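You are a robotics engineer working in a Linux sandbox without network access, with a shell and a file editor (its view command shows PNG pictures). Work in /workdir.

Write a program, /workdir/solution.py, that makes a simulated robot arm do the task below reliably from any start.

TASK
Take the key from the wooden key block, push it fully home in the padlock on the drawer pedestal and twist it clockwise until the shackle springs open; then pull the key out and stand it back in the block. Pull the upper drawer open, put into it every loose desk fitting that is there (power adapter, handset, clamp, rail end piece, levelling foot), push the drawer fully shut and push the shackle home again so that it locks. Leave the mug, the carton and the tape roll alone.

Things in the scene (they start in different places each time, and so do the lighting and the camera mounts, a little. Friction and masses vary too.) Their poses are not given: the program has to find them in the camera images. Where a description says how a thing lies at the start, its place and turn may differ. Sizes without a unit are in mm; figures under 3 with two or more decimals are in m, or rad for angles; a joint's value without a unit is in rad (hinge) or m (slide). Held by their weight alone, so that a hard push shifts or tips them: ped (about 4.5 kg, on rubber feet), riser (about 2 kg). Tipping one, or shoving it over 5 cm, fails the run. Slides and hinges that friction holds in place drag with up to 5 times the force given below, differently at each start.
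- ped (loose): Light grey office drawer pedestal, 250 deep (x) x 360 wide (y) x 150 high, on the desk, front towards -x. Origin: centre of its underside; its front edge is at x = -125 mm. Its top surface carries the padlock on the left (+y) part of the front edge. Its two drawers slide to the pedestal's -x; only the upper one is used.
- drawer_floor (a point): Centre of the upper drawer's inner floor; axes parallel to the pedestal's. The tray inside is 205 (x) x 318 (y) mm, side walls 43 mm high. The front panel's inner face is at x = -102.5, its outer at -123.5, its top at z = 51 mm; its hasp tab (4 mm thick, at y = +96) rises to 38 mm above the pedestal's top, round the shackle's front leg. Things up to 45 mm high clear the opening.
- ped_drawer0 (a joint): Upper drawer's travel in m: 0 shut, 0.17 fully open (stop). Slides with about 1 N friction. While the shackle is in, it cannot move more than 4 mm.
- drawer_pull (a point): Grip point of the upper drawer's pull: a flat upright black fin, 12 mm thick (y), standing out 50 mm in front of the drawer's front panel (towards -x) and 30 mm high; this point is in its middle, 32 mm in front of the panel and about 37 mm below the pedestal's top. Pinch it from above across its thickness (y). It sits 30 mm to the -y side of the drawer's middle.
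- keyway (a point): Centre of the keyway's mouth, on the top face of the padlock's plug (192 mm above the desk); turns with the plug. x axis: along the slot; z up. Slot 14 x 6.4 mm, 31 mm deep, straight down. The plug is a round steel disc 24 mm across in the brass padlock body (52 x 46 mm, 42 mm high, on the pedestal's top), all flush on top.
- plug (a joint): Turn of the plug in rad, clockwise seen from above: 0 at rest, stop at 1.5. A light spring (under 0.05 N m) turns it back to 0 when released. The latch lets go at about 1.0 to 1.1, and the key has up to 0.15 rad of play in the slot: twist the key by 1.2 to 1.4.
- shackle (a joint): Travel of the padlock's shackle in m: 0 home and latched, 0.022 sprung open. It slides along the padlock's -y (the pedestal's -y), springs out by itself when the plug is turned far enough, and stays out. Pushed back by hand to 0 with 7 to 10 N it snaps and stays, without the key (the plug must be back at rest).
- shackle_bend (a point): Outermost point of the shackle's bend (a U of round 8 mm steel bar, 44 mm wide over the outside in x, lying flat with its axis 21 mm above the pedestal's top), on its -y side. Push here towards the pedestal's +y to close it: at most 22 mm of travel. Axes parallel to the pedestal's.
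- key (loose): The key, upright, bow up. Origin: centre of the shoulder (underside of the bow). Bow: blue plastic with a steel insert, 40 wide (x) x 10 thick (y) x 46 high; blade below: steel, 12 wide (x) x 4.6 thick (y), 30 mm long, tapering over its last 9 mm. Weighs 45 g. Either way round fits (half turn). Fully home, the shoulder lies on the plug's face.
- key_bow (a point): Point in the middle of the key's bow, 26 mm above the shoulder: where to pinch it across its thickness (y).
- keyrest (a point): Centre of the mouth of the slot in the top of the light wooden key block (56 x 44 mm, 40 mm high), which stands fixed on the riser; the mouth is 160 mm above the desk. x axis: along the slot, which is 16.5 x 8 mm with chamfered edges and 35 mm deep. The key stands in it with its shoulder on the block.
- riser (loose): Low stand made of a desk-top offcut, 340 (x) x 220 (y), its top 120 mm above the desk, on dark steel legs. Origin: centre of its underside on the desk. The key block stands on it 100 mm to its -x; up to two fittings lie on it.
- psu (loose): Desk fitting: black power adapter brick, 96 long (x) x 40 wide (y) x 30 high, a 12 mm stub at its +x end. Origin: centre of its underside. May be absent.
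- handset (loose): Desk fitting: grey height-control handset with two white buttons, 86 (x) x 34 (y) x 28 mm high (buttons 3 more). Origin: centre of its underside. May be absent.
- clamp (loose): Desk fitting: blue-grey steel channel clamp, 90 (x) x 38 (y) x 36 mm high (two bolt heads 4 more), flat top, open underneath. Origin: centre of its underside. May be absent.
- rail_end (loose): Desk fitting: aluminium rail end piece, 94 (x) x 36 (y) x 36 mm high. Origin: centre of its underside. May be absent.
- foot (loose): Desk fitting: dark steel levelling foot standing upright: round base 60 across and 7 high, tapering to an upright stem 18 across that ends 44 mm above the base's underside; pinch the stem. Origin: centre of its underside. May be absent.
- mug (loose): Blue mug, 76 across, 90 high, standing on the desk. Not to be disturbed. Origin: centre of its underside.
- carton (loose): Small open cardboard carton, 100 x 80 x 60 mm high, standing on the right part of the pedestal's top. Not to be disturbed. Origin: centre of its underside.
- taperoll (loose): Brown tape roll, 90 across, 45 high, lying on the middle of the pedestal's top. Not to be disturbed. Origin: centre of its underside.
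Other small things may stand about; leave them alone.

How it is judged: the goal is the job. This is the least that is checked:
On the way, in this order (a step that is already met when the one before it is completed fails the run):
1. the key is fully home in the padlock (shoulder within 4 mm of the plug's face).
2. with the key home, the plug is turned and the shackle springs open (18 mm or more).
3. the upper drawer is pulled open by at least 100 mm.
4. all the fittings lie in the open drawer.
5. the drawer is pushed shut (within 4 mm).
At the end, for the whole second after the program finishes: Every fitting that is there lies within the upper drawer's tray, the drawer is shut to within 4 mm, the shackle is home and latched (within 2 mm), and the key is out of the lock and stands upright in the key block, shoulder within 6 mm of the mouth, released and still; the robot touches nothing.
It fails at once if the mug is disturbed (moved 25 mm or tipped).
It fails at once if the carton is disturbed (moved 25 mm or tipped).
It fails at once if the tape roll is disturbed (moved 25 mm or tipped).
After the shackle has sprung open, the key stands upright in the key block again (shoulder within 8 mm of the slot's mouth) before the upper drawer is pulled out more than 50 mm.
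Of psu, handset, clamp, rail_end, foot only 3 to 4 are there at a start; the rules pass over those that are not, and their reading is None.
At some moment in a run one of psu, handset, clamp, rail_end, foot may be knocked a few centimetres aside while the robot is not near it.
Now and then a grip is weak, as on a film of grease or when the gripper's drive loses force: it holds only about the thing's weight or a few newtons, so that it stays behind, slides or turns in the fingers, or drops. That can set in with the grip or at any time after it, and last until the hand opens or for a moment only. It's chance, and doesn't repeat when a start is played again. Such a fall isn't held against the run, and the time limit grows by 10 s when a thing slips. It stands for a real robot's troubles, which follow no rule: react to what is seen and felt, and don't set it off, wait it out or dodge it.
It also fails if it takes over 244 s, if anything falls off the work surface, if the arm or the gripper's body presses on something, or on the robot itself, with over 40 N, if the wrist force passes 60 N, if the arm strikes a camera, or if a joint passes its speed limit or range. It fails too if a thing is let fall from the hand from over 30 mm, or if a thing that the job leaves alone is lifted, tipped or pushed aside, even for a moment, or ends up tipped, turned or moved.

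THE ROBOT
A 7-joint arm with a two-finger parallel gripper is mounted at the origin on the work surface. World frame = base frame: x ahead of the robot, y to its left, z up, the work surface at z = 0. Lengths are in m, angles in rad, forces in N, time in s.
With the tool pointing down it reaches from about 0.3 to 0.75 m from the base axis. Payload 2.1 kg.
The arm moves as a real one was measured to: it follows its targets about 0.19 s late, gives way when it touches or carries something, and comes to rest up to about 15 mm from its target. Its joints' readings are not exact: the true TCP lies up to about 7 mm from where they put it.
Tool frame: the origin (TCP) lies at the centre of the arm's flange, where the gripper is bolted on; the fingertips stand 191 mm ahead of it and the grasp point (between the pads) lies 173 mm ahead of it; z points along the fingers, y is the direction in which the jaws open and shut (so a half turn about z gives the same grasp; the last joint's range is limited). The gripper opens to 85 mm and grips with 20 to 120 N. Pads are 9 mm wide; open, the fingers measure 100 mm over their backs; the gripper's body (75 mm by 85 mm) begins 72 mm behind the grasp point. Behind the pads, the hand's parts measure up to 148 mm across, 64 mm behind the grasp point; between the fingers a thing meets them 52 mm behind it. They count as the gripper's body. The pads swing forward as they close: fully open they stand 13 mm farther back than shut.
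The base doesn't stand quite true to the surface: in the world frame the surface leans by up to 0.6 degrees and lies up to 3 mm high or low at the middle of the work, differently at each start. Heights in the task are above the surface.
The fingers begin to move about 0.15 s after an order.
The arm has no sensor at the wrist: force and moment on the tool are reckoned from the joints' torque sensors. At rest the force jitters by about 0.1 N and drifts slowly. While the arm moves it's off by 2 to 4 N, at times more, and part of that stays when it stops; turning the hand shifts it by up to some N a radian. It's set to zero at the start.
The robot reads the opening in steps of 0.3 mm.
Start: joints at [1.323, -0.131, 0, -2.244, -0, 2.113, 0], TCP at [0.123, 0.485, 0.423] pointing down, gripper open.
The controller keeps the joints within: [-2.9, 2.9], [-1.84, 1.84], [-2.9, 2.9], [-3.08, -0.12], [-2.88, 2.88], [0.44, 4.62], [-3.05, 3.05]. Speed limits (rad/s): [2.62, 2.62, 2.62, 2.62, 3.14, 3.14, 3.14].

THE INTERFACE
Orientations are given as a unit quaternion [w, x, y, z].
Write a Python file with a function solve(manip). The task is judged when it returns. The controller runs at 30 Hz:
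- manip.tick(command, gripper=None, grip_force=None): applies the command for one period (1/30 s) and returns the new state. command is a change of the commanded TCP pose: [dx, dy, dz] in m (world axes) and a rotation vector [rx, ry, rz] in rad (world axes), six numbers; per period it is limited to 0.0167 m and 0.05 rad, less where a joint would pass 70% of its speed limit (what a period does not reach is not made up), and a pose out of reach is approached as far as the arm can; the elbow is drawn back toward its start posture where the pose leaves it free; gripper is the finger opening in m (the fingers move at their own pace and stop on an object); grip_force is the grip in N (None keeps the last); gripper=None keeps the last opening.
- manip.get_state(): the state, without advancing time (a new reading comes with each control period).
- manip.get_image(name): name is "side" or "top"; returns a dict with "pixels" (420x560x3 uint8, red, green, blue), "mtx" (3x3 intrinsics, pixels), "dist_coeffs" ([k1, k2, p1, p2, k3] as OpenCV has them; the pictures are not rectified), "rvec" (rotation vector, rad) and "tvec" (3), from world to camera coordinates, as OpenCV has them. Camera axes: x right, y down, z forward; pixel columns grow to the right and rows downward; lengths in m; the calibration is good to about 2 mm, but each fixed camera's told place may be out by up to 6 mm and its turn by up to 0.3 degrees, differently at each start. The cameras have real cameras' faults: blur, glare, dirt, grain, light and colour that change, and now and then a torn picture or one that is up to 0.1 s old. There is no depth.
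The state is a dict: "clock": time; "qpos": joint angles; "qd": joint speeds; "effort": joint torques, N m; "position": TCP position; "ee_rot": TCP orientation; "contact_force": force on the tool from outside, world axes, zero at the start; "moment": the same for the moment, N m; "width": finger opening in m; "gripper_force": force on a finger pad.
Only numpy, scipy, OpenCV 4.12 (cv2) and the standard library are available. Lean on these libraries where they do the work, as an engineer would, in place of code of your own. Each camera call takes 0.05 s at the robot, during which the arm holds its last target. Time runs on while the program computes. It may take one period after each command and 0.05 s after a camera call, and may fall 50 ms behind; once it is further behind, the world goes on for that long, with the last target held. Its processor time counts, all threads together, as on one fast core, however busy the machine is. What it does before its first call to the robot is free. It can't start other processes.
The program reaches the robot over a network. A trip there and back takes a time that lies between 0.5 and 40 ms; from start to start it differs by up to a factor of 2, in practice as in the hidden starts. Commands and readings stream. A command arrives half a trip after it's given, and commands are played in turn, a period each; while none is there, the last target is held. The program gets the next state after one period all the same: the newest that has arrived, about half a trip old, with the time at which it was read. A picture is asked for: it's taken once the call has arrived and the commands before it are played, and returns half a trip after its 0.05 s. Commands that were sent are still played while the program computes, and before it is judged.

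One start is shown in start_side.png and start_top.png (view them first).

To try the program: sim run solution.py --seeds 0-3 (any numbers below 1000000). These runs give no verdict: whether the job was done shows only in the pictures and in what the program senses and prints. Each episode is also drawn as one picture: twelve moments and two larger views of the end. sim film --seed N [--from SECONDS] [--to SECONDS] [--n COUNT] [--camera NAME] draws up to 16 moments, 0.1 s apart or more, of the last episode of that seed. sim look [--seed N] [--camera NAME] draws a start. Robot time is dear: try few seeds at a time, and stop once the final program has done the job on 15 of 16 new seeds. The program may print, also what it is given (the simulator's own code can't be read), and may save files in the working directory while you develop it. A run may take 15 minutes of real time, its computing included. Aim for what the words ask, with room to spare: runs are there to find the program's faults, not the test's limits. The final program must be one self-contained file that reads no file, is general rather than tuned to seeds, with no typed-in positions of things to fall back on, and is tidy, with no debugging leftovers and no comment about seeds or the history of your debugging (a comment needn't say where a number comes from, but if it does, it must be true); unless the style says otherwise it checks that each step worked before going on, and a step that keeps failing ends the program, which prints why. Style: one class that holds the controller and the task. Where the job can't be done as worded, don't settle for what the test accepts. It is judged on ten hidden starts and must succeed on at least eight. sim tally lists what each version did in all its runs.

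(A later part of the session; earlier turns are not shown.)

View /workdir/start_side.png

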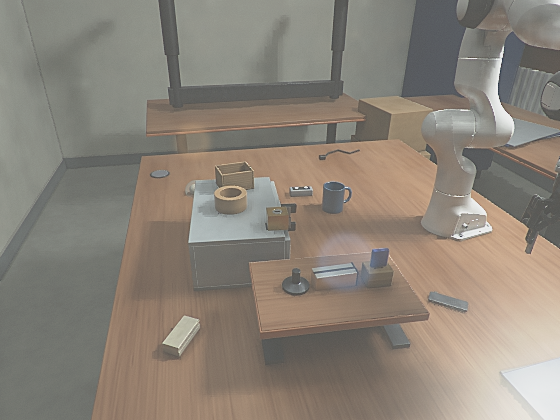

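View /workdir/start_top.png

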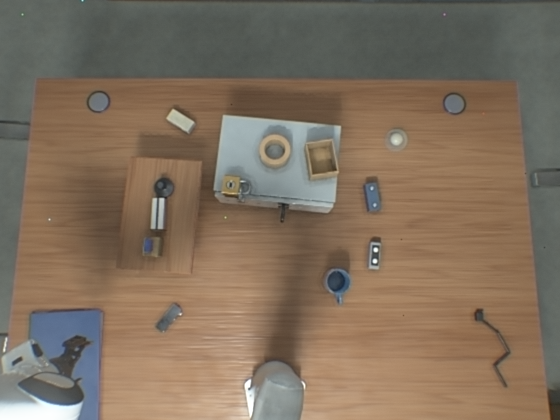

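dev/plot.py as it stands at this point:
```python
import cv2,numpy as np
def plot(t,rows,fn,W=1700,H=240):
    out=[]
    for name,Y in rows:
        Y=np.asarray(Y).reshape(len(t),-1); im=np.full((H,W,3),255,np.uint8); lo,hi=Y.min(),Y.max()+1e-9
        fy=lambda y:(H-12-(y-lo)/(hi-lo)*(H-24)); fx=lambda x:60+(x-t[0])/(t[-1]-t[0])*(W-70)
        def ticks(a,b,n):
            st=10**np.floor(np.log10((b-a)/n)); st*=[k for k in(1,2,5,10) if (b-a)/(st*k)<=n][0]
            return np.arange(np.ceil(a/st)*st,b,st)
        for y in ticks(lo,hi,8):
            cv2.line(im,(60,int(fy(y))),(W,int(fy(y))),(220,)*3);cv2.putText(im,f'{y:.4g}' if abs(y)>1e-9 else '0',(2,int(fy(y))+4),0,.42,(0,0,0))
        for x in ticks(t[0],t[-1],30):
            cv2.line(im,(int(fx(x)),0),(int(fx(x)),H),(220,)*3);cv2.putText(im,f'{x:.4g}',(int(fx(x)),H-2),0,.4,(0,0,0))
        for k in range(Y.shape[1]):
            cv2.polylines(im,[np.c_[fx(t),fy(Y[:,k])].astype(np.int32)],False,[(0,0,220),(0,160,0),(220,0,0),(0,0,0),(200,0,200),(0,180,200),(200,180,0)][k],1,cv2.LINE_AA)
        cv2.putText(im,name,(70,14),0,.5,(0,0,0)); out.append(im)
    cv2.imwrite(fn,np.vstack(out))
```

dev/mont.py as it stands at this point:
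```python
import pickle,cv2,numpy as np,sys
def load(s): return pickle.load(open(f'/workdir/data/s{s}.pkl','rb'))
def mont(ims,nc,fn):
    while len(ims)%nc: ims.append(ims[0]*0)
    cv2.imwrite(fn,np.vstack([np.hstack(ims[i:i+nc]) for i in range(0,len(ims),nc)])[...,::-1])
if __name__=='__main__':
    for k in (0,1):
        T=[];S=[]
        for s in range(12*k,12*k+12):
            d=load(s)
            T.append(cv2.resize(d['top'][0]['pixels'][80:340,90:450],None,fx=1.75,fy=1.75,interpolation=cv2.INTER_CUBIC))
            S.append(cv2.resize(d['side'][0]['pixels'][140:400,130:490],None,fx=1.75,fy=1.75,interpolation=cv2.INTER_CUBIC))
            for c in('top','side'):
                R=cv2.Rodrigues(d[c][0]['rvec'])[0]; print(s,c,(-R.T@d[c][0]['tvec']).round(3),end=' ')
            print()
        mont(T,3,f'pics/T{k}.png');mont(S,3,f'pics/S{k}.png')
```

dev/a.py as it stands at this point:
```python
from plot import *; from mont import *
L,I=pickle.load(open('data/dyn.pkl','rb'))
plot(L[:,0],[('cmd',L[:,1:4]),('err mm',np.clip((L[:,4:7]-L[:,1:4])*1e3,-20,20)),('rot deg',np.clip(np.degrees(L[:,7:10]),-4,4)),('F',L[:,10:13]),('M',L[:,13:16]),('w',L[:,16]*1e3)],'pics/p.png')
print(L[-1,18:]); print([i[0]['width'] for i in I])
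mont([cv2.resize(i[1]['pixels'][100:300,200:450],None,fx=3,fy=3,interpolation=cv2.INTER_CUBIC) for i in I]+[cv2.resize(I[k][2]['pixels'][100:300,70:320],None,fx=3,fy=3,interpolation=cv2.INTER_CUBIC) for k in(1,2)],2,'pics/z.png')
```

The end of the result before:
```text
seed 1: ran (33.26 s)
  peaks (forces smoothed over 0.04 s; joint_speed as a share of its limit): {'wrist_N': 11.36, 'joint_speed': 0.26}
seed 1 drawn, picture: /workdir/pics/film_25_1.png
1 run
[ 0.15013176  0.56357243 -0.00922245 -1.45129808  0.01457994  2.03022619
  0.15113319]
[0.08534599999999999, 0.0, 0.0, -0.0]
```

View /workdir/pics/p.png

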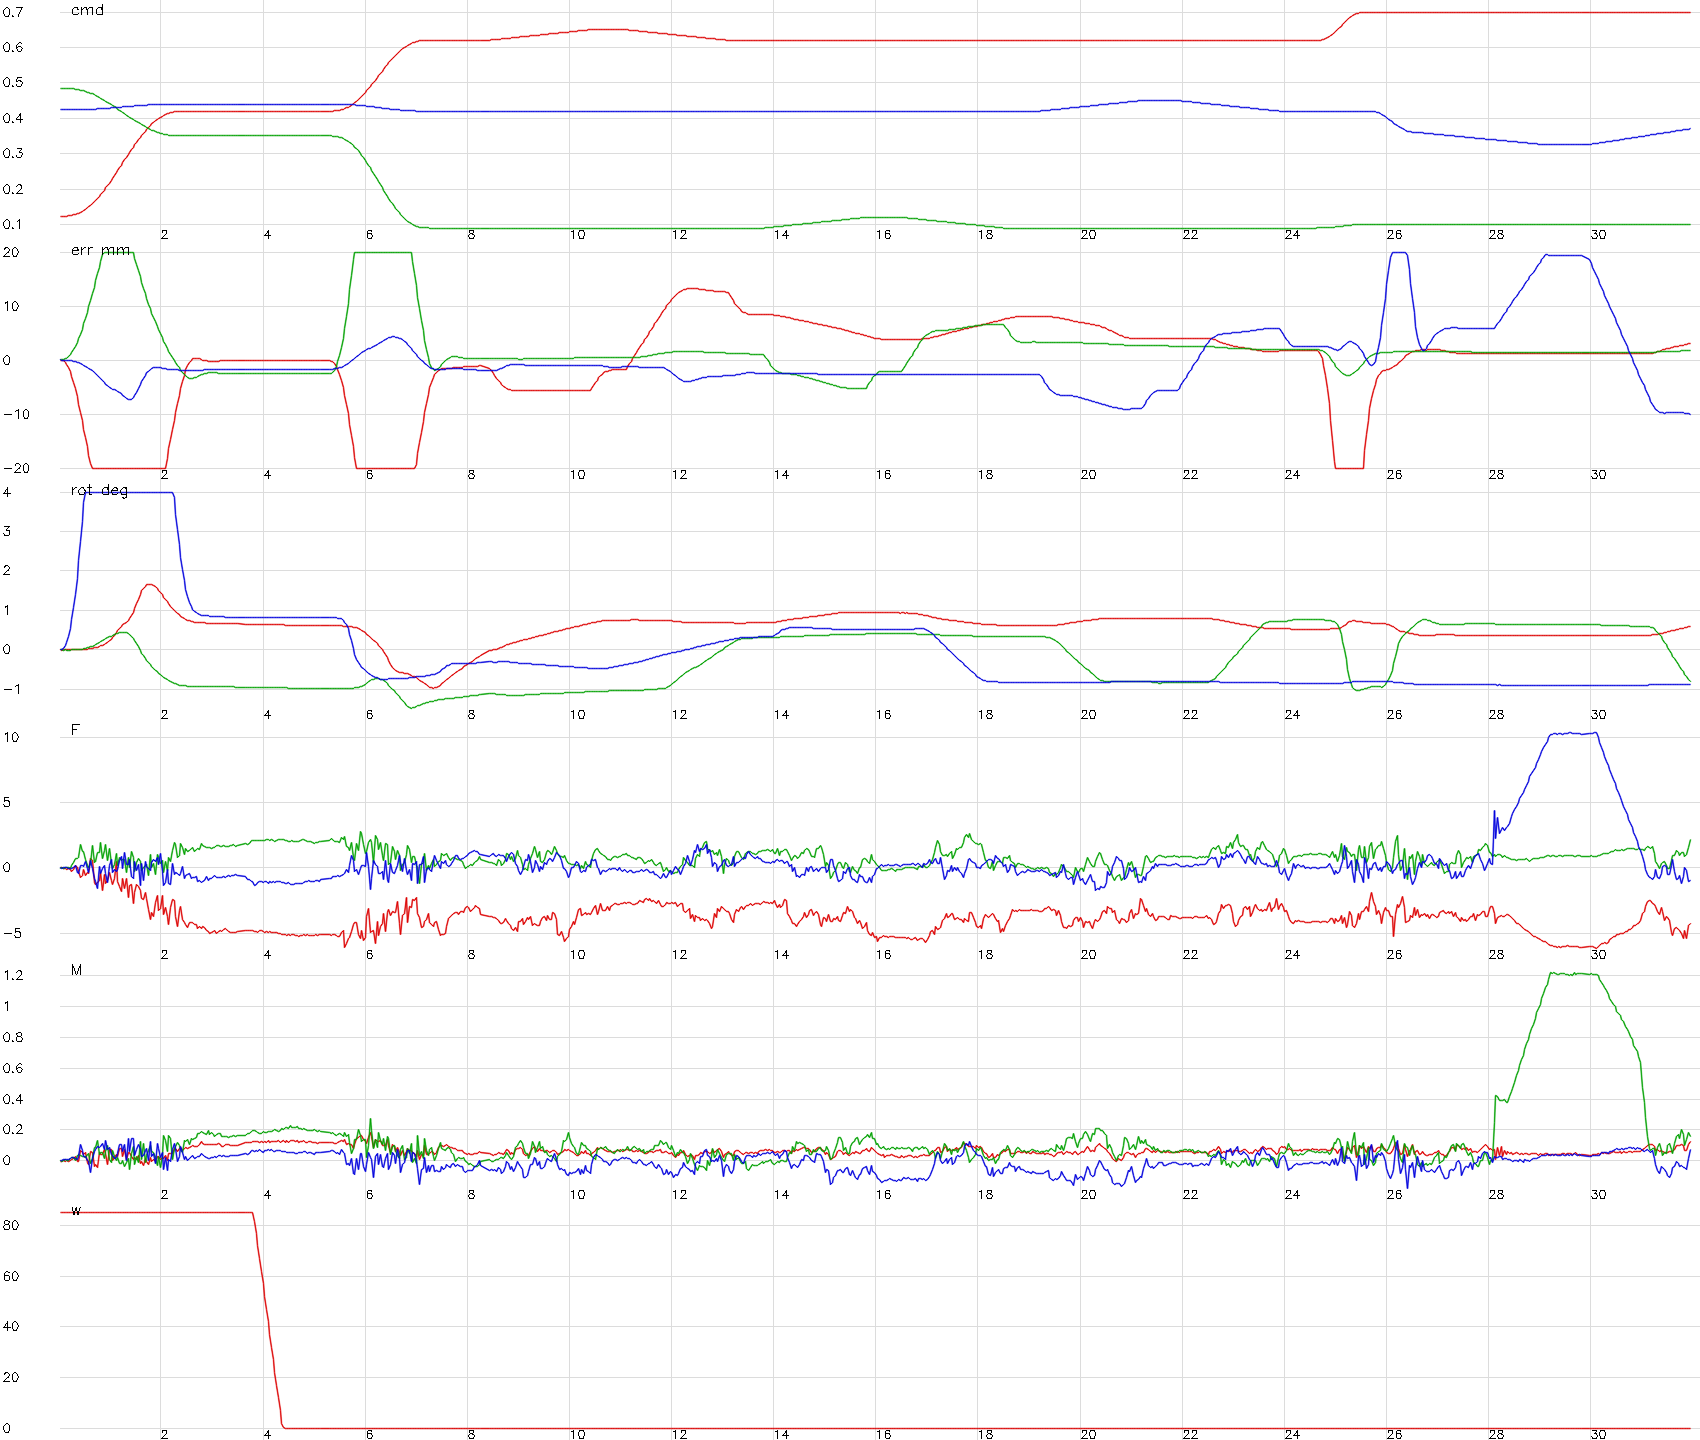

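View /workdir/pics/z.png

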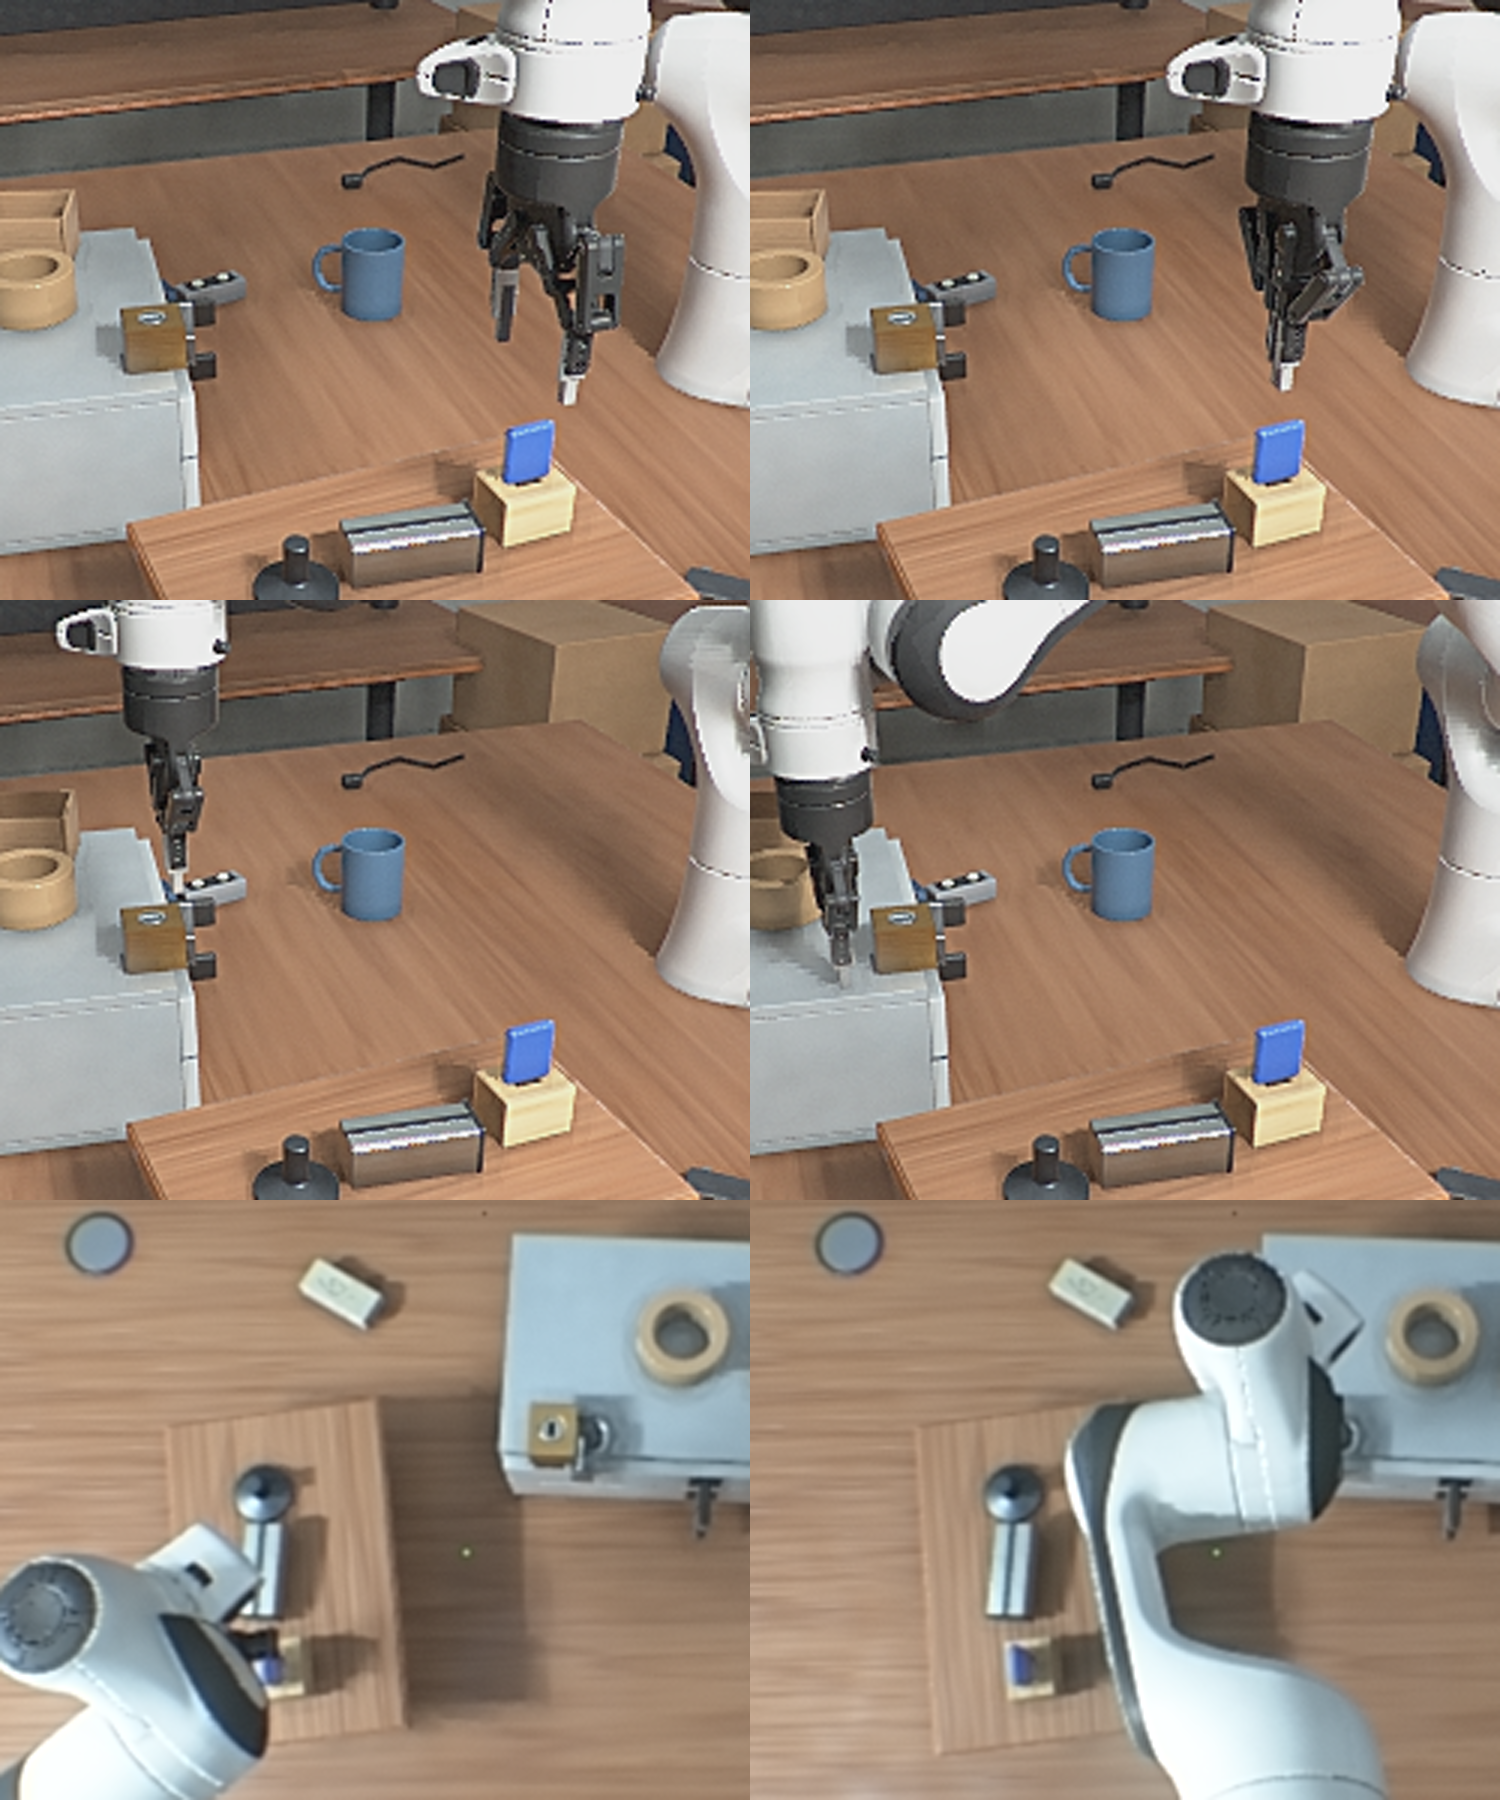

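```bash
cd /workdir; cat > dev/kin.py <<'E'
import numpy as np
from scipy.spatial.transform import Rotation as Ro
DH=[(0,.333,0),(0,0,-1),(0,.316,1),(.0825,0,1),(-.0825,.384,-1),(0,0,1),(.088,.107,1)]
def fk(q):
    T=np.eye(4);Z=[];O=[]
    for (a,d,s),t in zip(DH,q):
        c=1-abs(s);ct,st=np.cos(t),np.sin(t)
        T=T@np.array([[ct,-st,0,a],[st*c,ct*c,-s,-d*s],[st*s,ct*s,c,d*c],[0,0,0,1]]);Z.append(T[:3,2]);O.append(T[:3,3])
    Z=np.array(Z);O=np.array(O)
    return T,np.vstack([np.cross(Z,O[-1]-O).T,Z.T])
E
cat > dev/a.py <<'E'
from plot import *; from mont import *; from kin import *
L,I=pickle.load(open('data/dyn.pkl','rb'))
Q=L[:,18:];print(fk(Q[-1])[0][:3,3],L[-1,4:7])
q0=Q[0];qc=q0.copy();DQ=[];TA=[]
for l,q in zip(L,Q):
    T,J=fk(q); Rc=Ro.from_rotvec(l[7:10]).inv()*Ro.from_matrix(T[:3,:3])
    for k in range(3):
        Tc,Jc=fk(qc);P=np.linalg.pinv(Jc)
        qc=qc+P@np.r_[l[1:4]-Tc[:3,3],(Rc*Ro.from_matrix(Tc[:3,:3]).inv()).as_rotvec()]+(np.eye(7)-P@Jc)@(np.eye(7)[2]*(q0-qc))
    DQ.append(qc-q);TA.append((J.T@np.diag([400]*3+[15]*3)@J+np.diag([40,30,50,25,35,25,10]))@(qc-q))
DQ=np.array(DQ);TA=np.array(TA);V=np.gradient(Q,axis=0)*30
plot(L[:,0],[(f'j{j+1} dq(deg) tau v',np.clip(np.c_[np.degrees(DQ[:,j]),TA[:,j],V[:,j]*20],-2.5,2.5)) for j in range(7)]+[('q3',Q[:,2])],'pics/p.png',H=200)
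E
python3 dev/a.py
```

View /workdir/pics/p.png

```text
[0.70306533 0.10172443 0.35996088] [0.7030657  0.1017247  0.35993489]
```

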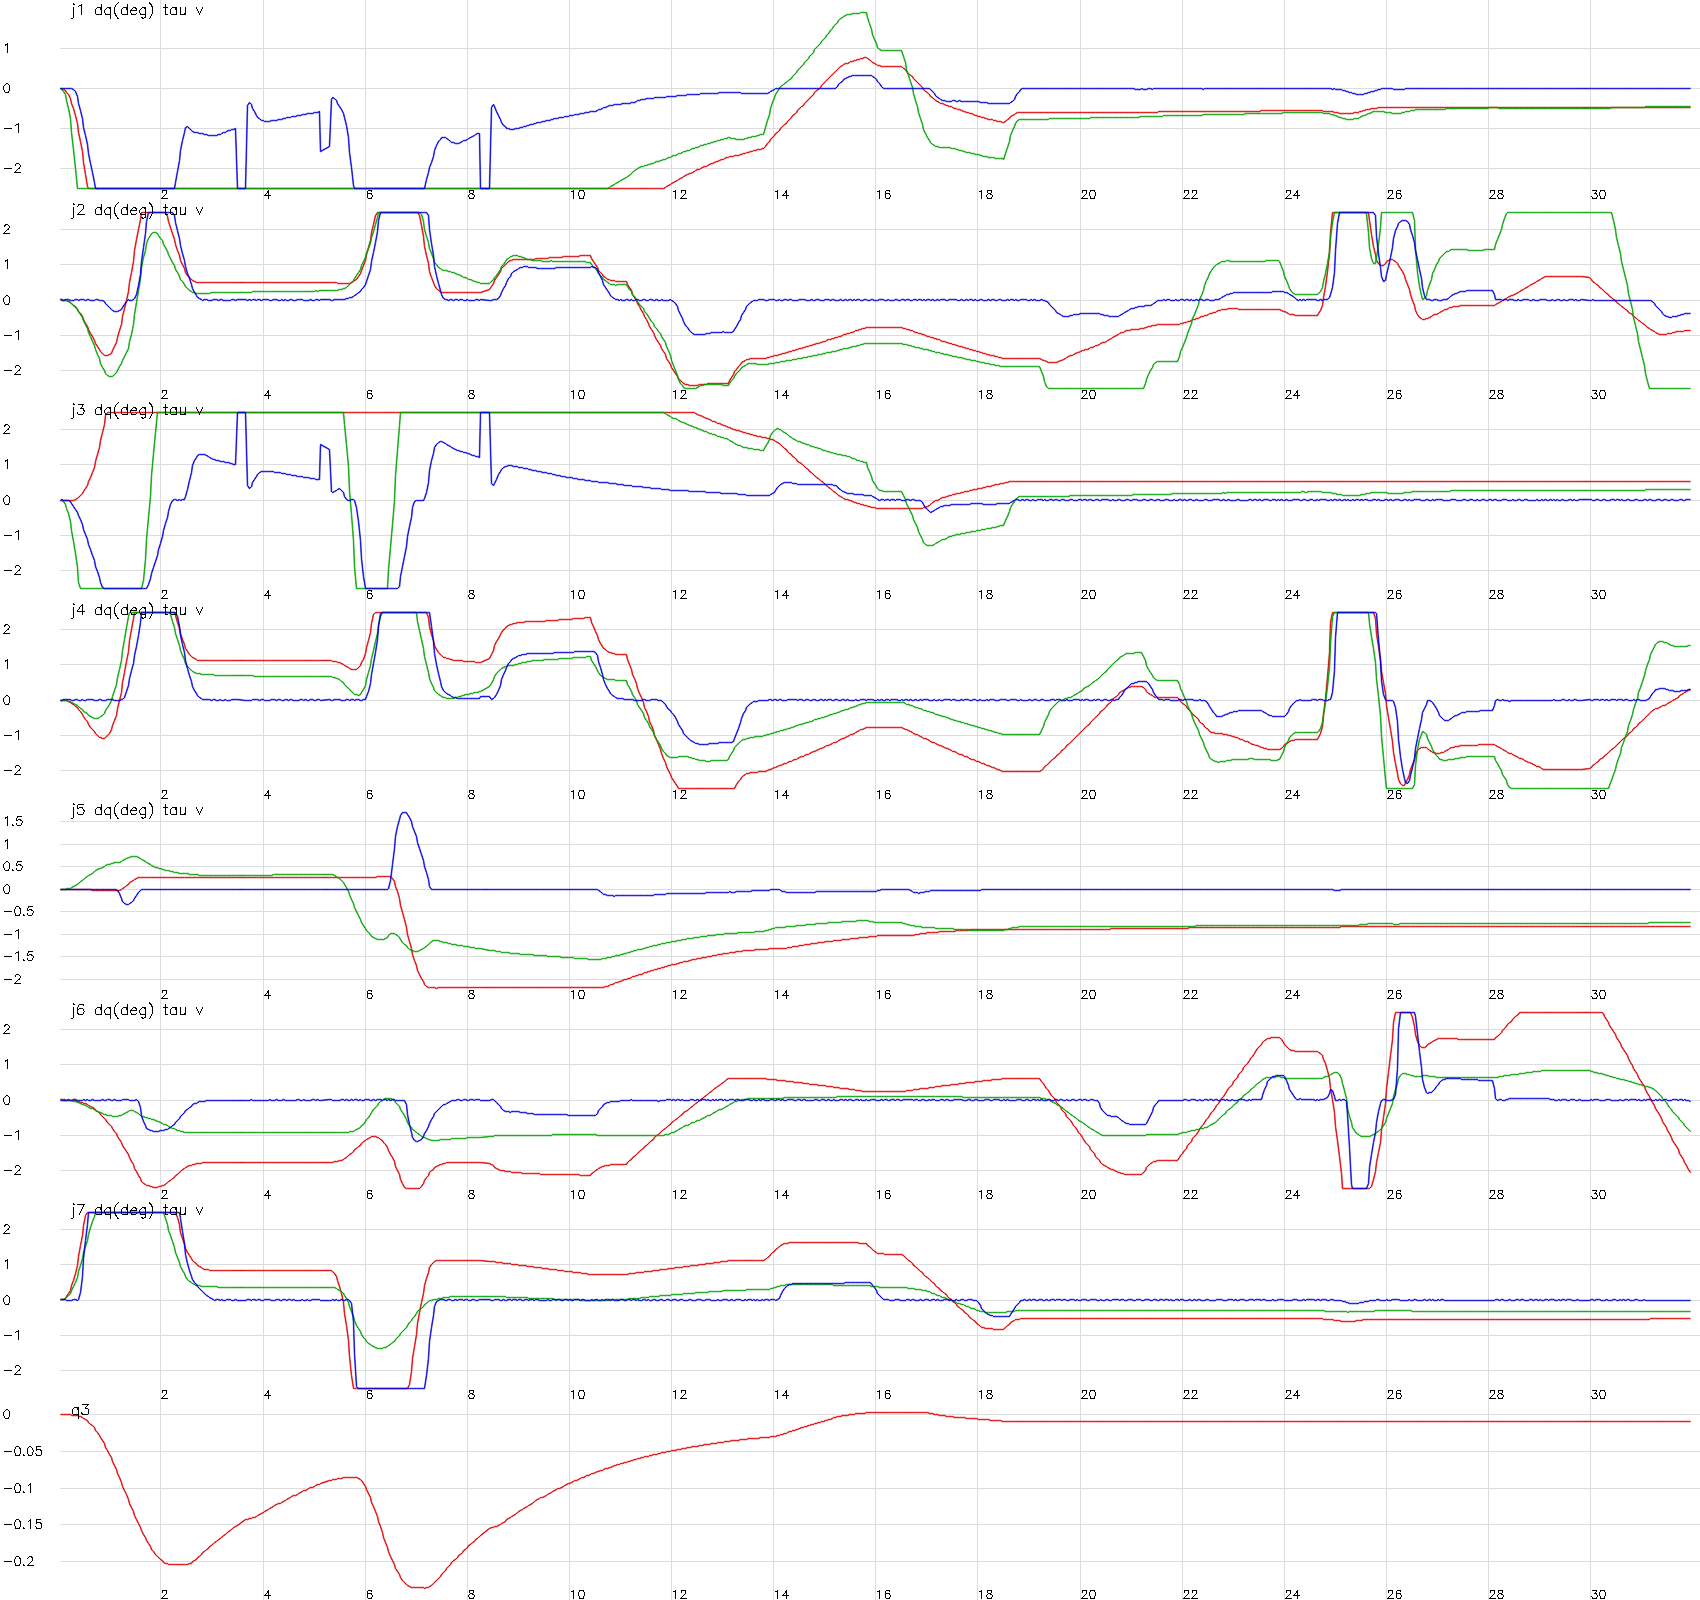

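```bash
cd /workdir; cat > dev/osim.py <<'E'
from plot import *; from mont import *; from kin import *
KX=np.diag([400]*3+[15]*3);KQ=np.diag([40,30,50,25,35,25,10]);DX=np.diag([37]*3+[2]*3);DQ=np.diag([4,6,5,5,3,2,1])
F=np.array([.9,1.05,.7,.8,.75,.78,.33])
class Sim:
    def __init__(s,q,f=F,b=np.array([0,-.75,0,-.2,0,-.17,0]),delay=2,ms=1):
        s.q=np.array(q,float);s.qc=s.q.copy();s.v=np.zeros(7);s.f=f;s.b=b;s.buf=[s.qc.copy()]*delay;s.t=0;s.T=fk(s.q)[0];s.ms=ms
    def get_state(s):
        T=fk(s.q)[0];return dict(clock=s.t,qpos=s.q.copy(),qd=s.v.copy(),position=T[:3,3],ee_rot=Ro.from_matrix(T[:3,:3]).as_quat(scalar_first=True),contact_force=np.zeros(3),moment=np.zeros(3),width=.085,gripper_force=0)
    def tick(s,c,*a):
        s.T[:3,3]+=c[:3];s.T[:3,:3]=Ro.from_rotvec(c[3:]).as_matrix()@s.T[:3,:3]
        Tc,Jc=fk(s.qc);P=np.linalg.pinv(Jc)
        s.qc=s.qc+P@np.r_[s.T[:3,3]-Tc[:3,3],Ro.from_matrix(s.T[:3,:3]@Tc[:3,:3].T).as_rotvec()]-.02*(np.eye(7)-P@Jc)[2]*s.qc[2]
        s.buf.append(s.qc);qd=s.buf.pop(0);J=fk(s.q)[1]
        K=J.T@KX@J+KQ;D=J.T@DX@J+DQ;M=s.ms*(J.T@np.diag([4.5]*3+[.02]*3)@J+np.diag([.6,.9,.5,.4,.15,.15,.1]));h=1/180
        A=M+h*D+h*h*K
        for _ in range(6):
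            r=M@s.v+h*(K@(qd-s.q)-s.b);v=s.v.copy()
            for it in range(12):
                for i in range(7):
                    x=r[i]-A[i]@v+A[i,i]*v[i];v[i]=np.sign(x)*max(abs(x)-h*s.f[i],0)/A[i,i]
            s.v=v;s.q=s.q+h*v
        s.t+=1/30;return s.get_state()
if __name__=='__main__':
    L,I=pickle.load(open('data/dyn.pkl','rb'))
    for d in(1,2,3):
      for ms in (.6,1,1.4):
        m=Sim(L[0,18:],delay=d,ms=ms);E=[]
        for l in L[:830]:
            Rc=Ro.from_rotvec(l[7:10]).inv()*Ro.from_matrix(fk(l[18:])[0][:3,:3])
            E.append(m.tick(np.r_[l[1:4]-m.T[:3,3],(Rc*Ro.from_matrix(m.T[:3,:3]).inv()).as_rotvec()])['position']-l[4:7])
        print(d,ms,np.std(E,0)*1e3,np.std(E[300:],0)*1e3)
E
OMP_NUM_THREADS=1 python3 dev/osim.py
```

```text
1 0.6 [3.41345751 3.04469523 1.27351033] [1.8770349  0.57107711 1.51654097]
1 1 [3.25224764 3.09215591 1.15696073] [1.79870344 0.53169    1.37981012]
1 1.4 [3.17798561 3.22957031 1.1300949 ] [1.81849557 0.51561694 1.30410796]
2 0.6 [1.75936574 1.58324506 0.83700756] [1.17902015 0.40538165 0.99068532]
2 1 [1.64724823 1.61100626 0.70667373] [1.18158795 0.36265079 0.82907545]
2 1.4 [1.75336869 1.81716019 0.76576857] [1.35894483 0.35491905 0.81701724]
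3 0.6 [0.64005621 0.55003674 0.50325809] [0.53649905 0.31767842 0.57085218]
3 1 [0.89548309 0.52506146 0.40650095] [0.79531899 0.28408708 0.42155377]
3 1.4 [1.43747476 0.95829934 0.64716225] [1.22097344 0.29649366 0.60504318]
```

```bash
cd /workdir; cat > dev/tune.py <<'E'
from osim import *
import sys
from multiprocessing import Pool
def run(par,seed,pl=False):
    al,eps,ki,kr,lam,flt,mode,emax=par
    rg=np.random.default_rng(seed)
    q=[[.15,.35,-.1,-1.8,0,2.15,.15],[.7,.1,-.1,-2.1,0,2.2,.7],[-.6,.5,.1,-2.0,0,2.5,-.6]][seed%3]
    m=Sim(q,f=F*rg.uniform(.75,1.3,7),b=F*rg.uniform(-.6,.6,7),delay=3+seed%2,ms=.8);s=m.get_state()
    R=Ro.from_quat(s['ee_rot'],scalar_first=True);cp=s['position'].copy();cr=R;tip=np.array([0,0,.2]);ref=cp+R.apply(tip)
    H=[ref]*7;I=np.zeros(6);S=np.zeros(7);log=[];fin=[];lat=[]
    def step(p):
        nonlocal s,cp,cr,S
        Rm=Ro.from_quat(s['ee_rot'],scalar_first=True);r=Rm.apply(tip);pm=s['position']+r
        v=(p-H[-1])*30;H.append(p);H.pop(0)
        e=np.r_[H[0]-pm,(R*Rm.inv()).as_rotvec()]
        J=fk(s['qpos'])[1];Jt=J.copy();Jt[:3]+=np.cross(J[3:].T,r).T;P=np.linalg.pinv(Jt);K=J.T@KX@J+KQ
        fb=(1-mode)*(P@e)/eps+mode*(Jt.T@(e*[600,600,600,15,15,15]))/F/(eps*100)
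        S+=flt*(np.clip(P[:,:3]@v/lam+fb,-1,1)-S)
        g=1/(1+(np.linalg.norm(H[-1]-H[0])*5/.08)**2)
        I[:3]+=g*ki/30*np.clip(e[:3],-emax,emax);I[3:]+=g*kr/30*np.clip(e[3:],-.01,.01)
        o=I+Jt@np.linalg.solve(K,al*F*S)
        rr=Ro.from_rotvec(o[3:])*R;pp=p+o[:3]-rr.apply(tip)
        s=m.tick(np.r_[pp-cp,(rr*cr.inv()).as_rotvec()]);cp=pp;cr=rr;log.append(np.r_[s['clock'],e,o]);return e
    for d,T in(([.08,-.1,.03],1.1),([0,0,-.05],1.2),([-.004,.003,0],.4),([0,0,-.03],1.5),([0,.03,0],1),([-.05,0,.05],1)):
        n=int(T*30);d=np.array(d)
        for i in range(1,n+1):
            u=i/n;e=step(ref+d*u*u*(3-2*u))[:3]
            if d[2]<0:lat.append(np.linalg.norm(e[:2]))
        ref=ref+d
        for i in range(36):
            e=step(ref)
            if i>18:fin.append([np.linalg.norm(e[:3]),np.linalg.norm(e[3:])])
    if pl:L=np.array(log);return L
    return np.r_[np.sqrt(np.mean(np.square(fin),0))*[1e3,57],np.sqrt(np.mean(np.square(lat)))*1e3]
def ev(p): return np.mean([run(p,s) for s in range(4)],0)
if __name__=='__main__':
    rg=np.random.default_rng(0);mu=np.log([.6,.004,2,1.5,.01,.4,.5,.004]);sd=np.ones(8)*.55
    print(ev([0,1,2.5,2.5,1,.4,0,.005]))
    with Pool(4) as P:
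        for g in range(5):
            X=np.exp(mu+sd*rg.normal(size=(48,8)));X[:,5:7]=X[:,5:7].clip(0,1);Y=np.array(P.map(ev,X));k=np.argsort(Y@[1,.7,.5])[:10]
            mu=np.log(X[k]).mean(0);sd=np.log(X[k]).std(0)+.04;print(np.exp(mu).round(4),Y[k].mean(0),flush=True)
E
time OMP_NUM_THREADS=1 python3 dev/tune.py
```

```text
[3.06683233 0.26806854 3.77034611]
[0.8369 0.004  1.3496 1.4633 0.007  0.3754 0.2983 0.0031] [1.55849082 0.18657165 1.80031948]
[0.9717 0.0044 1.2372 1.9691 0.0085 0.4126 0.1797 0.0028] [1.34177592 0.16223395 1.48476837]
[1.0339 0.0045 1.1539 2.558  0.0083 0.4476 0.141  0.0029] [1.22560688 0.14643545 1.35926853]
[1.0527 0.0048 1.1654 2.107  0.0096 0.449  0.1086 0.0028] [1.143367   0.14943705 1.21752146]
[1.0659 0.0047 0.9994 1.6471 0.0112 0.4471 0.083  0.0026] [1.11717637 0.15094132 1.24170621]

real	2m56.508s
user	11m32.069s
sys	0m0.182s
```

```bash
cd /workdir; python3 - <<'E'
s=open('dev/tune.py').read()
s=s.replace("al,eps,ki,kr,lam,flt,mode,emax=par","al,eps,ki,kb,lam,flt,lead,emax,v1=par;kr=ki;B=np.zeros(7)")
s=s.replace("fb=(1-mode)*(P@e)/eps+mode*(Jt.T@(e*[600,600,600,15,15,15]))/F/(eps*100)","fb=(P@e+lead*(P[:,:3]@(H[1]-H[0])*30-s['qd']))/eps; B[:]=np.clip(B+kb/30*np.clip(fb,-1,1)*np.exp(-abs(s['qd'])/v1),-1,1)")
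s=s.replace("al*F*S","F*(al*S+B)")
s=s.replace("mu=np.log([.6,.004,2,1.5,.01,.4,.5,.004]);sd=np.ones(8)*.55","mu=np.log([.9,.003,.8,2,.01,.5,.08,.003,.008]);sd=np.ones(9)*.5").replace("(48,8)","(48,9)").replace("X[:,5:7]=X[:,5:7]","X[:,5]=X[:,5]").replace("range(5):","range(7):")
s+="""    L=run(np.exp(mu),5,True);plot(L[:,0],[('e',L[:,1:4]*1e3),('r',L[:,4:7]*57),('o',L[:,7:10]*1e3)],'pics/p.png')\n"""
open('dev/tune.py','w').write(s)
E
time OMP_NUM_THREADS=1 python3 dev/tune.py
```

View /workdir/pics/p.png

```text
Traceback (most recent call last):
  File "/workdir/dev/tune.py", line 38, in <module>
    print(ev([0,1,2.5,2.5,1,.4,0,.005]))
          ~~^^^^^^^^^^^^^^^^^^^^^^^^^^^
  File "/workdir/dev/tune.py", line 35, in ev
    def ev(p): return np.mean([run(p,s) for s in range(4)],0)
                               ~~~^^^^^
  File "/workdir/dev/tune.py", line 5, in run
    al,eps,ki,kb,lam,flt,lead,emax,v1=par;kr=ki;B=np.zeros(7)
    ^^^^^^^^^^^^^^^^^^^^^^^^^^^^^^^^^
ValueError: not enough values to unpack (expected 9, got 8)

real	0m0.312s
user	0m0.202s
sys	0m0.059s
```

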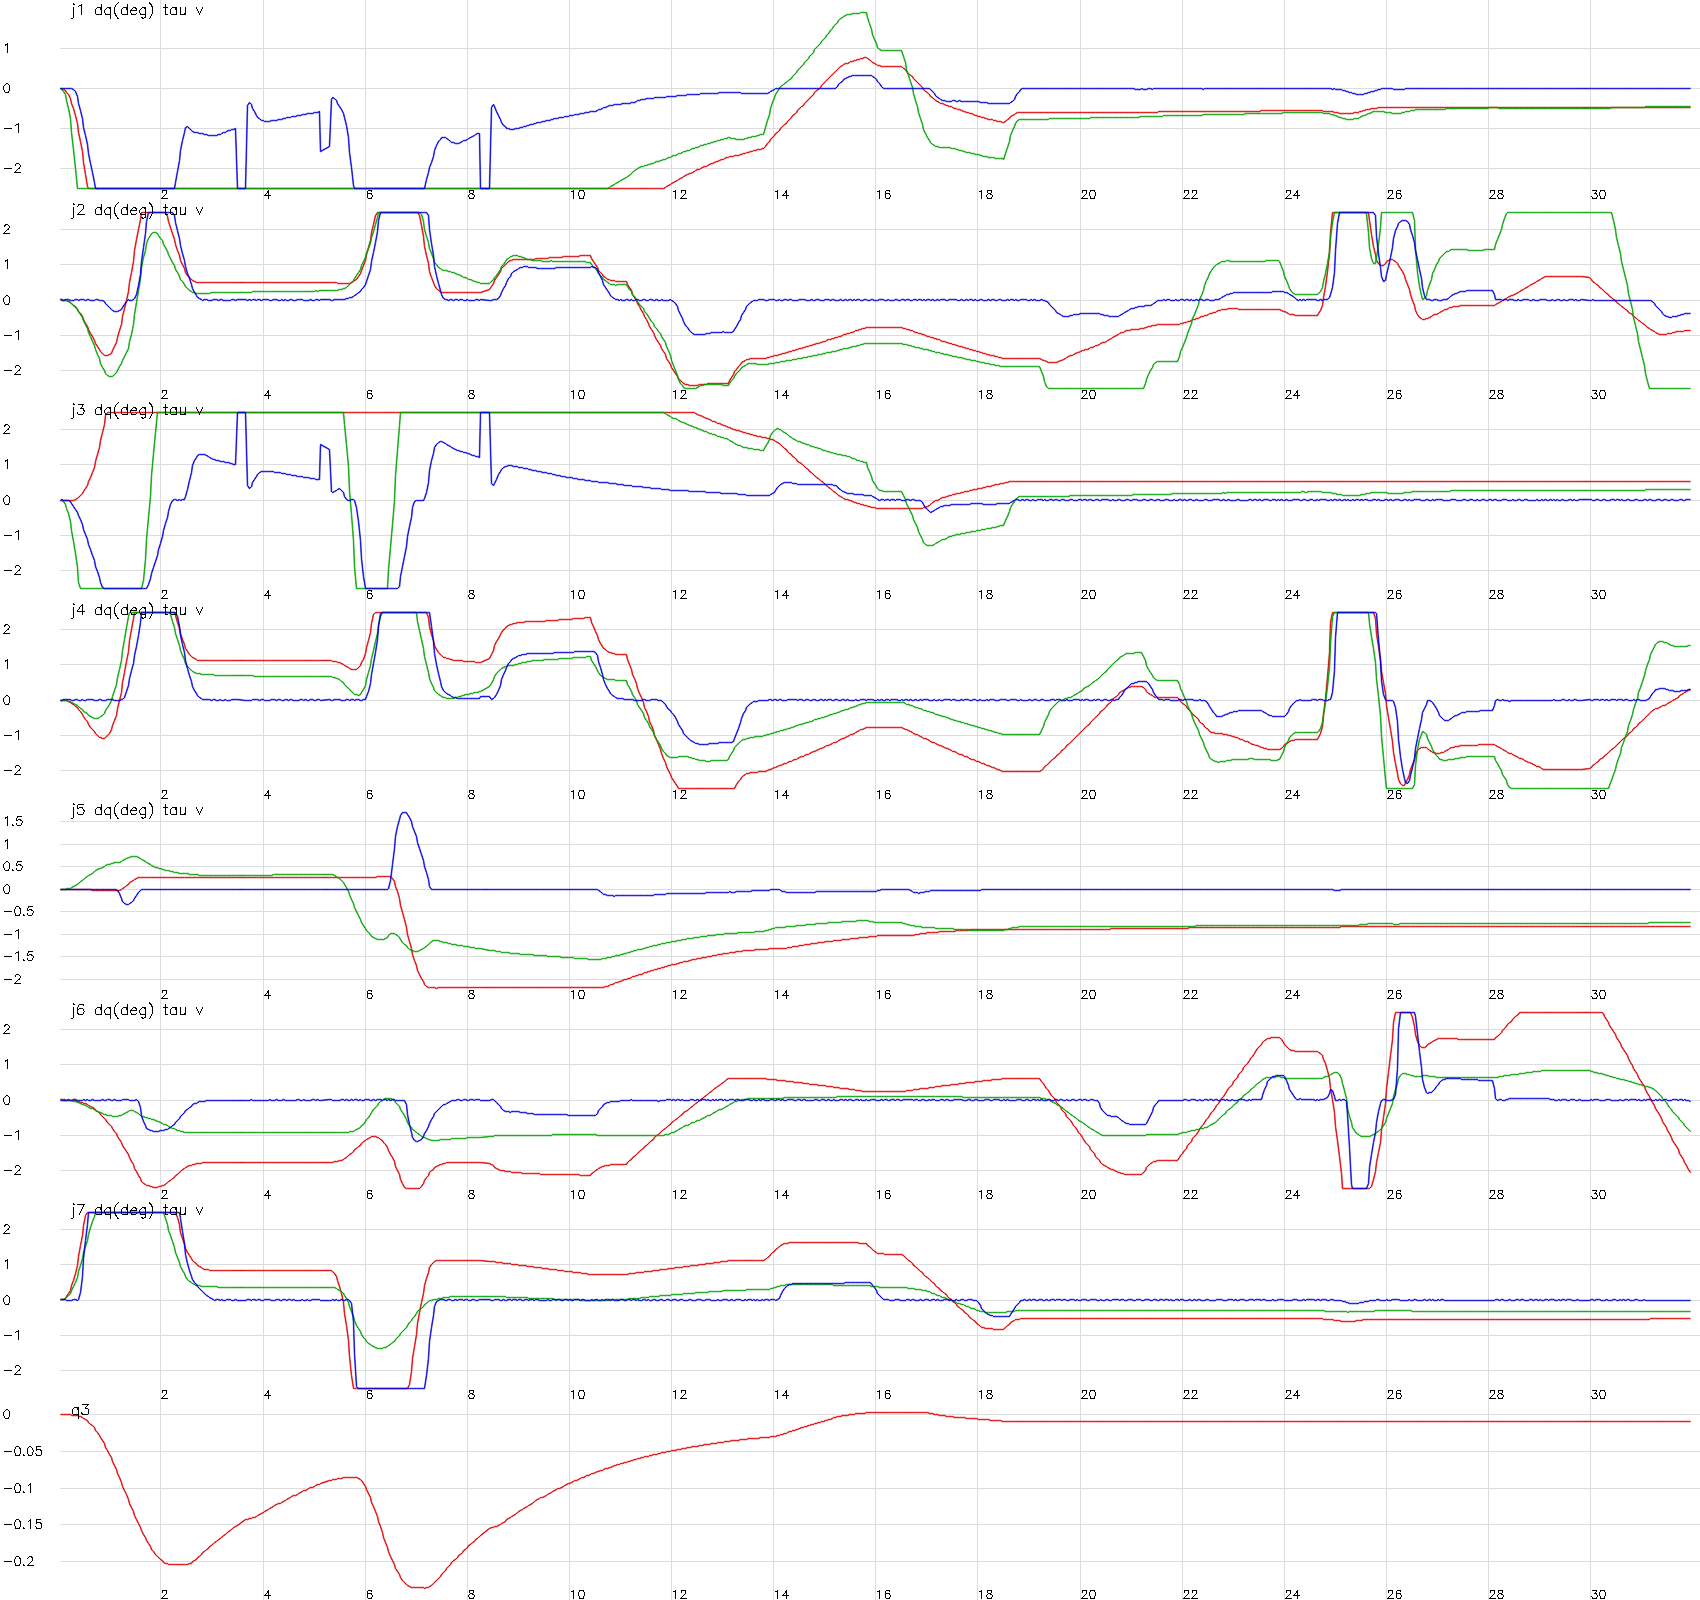

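```bash
cd /workdir; sed -i '/print(ev(\[0,1/d' dev/tune.py; time OMP_NUM_THREADS=1 python3 dev/tune.py
```

```text
[0.9141 0.0029 0.902  2.0053 0.0086 0.5994 0.0969 0.0032 0.0086] [0.94025806 0.12280072 1.20528005]
[0.9541 0.0027 1.1698 1.7919 0.0091 0.7254 0.0954 0.0028 0.0115] [0.82957631 0.11034114 1.14663886]
[1.0087 0.0029 1.1993 1.7037 0.0089 0.6041 0.1177 0.0033 0.0124] [0.80219097 0.10621079 1.11646291]
[1.001  0.0028 1.0743 1.613  0.0085 0.7354 0.1358 0.0038 0.0132] [0.78294974 0.10738087 1.03451871]
[1.0299 0.0026 1.1493 1.916  0.0082 0.8362 0.1341 0.0035 0.0116] [0.71844046 0.09977616 1.05128479]
[1.0417 0.0024 1.3254 1.8747 0.0076 0.8308 0.127  0.0031 0.0125] [0.70237129 0.10585947 0.97334621]
[1.0304 0.0022 1.4084 1.56   0.0085 0.8192 0.1385 0.0029 0.0131] [0.71643339 0.10377156 0.96254725]

real	4m26.976s
user	17m13.031s
sys	0m0.202s
```

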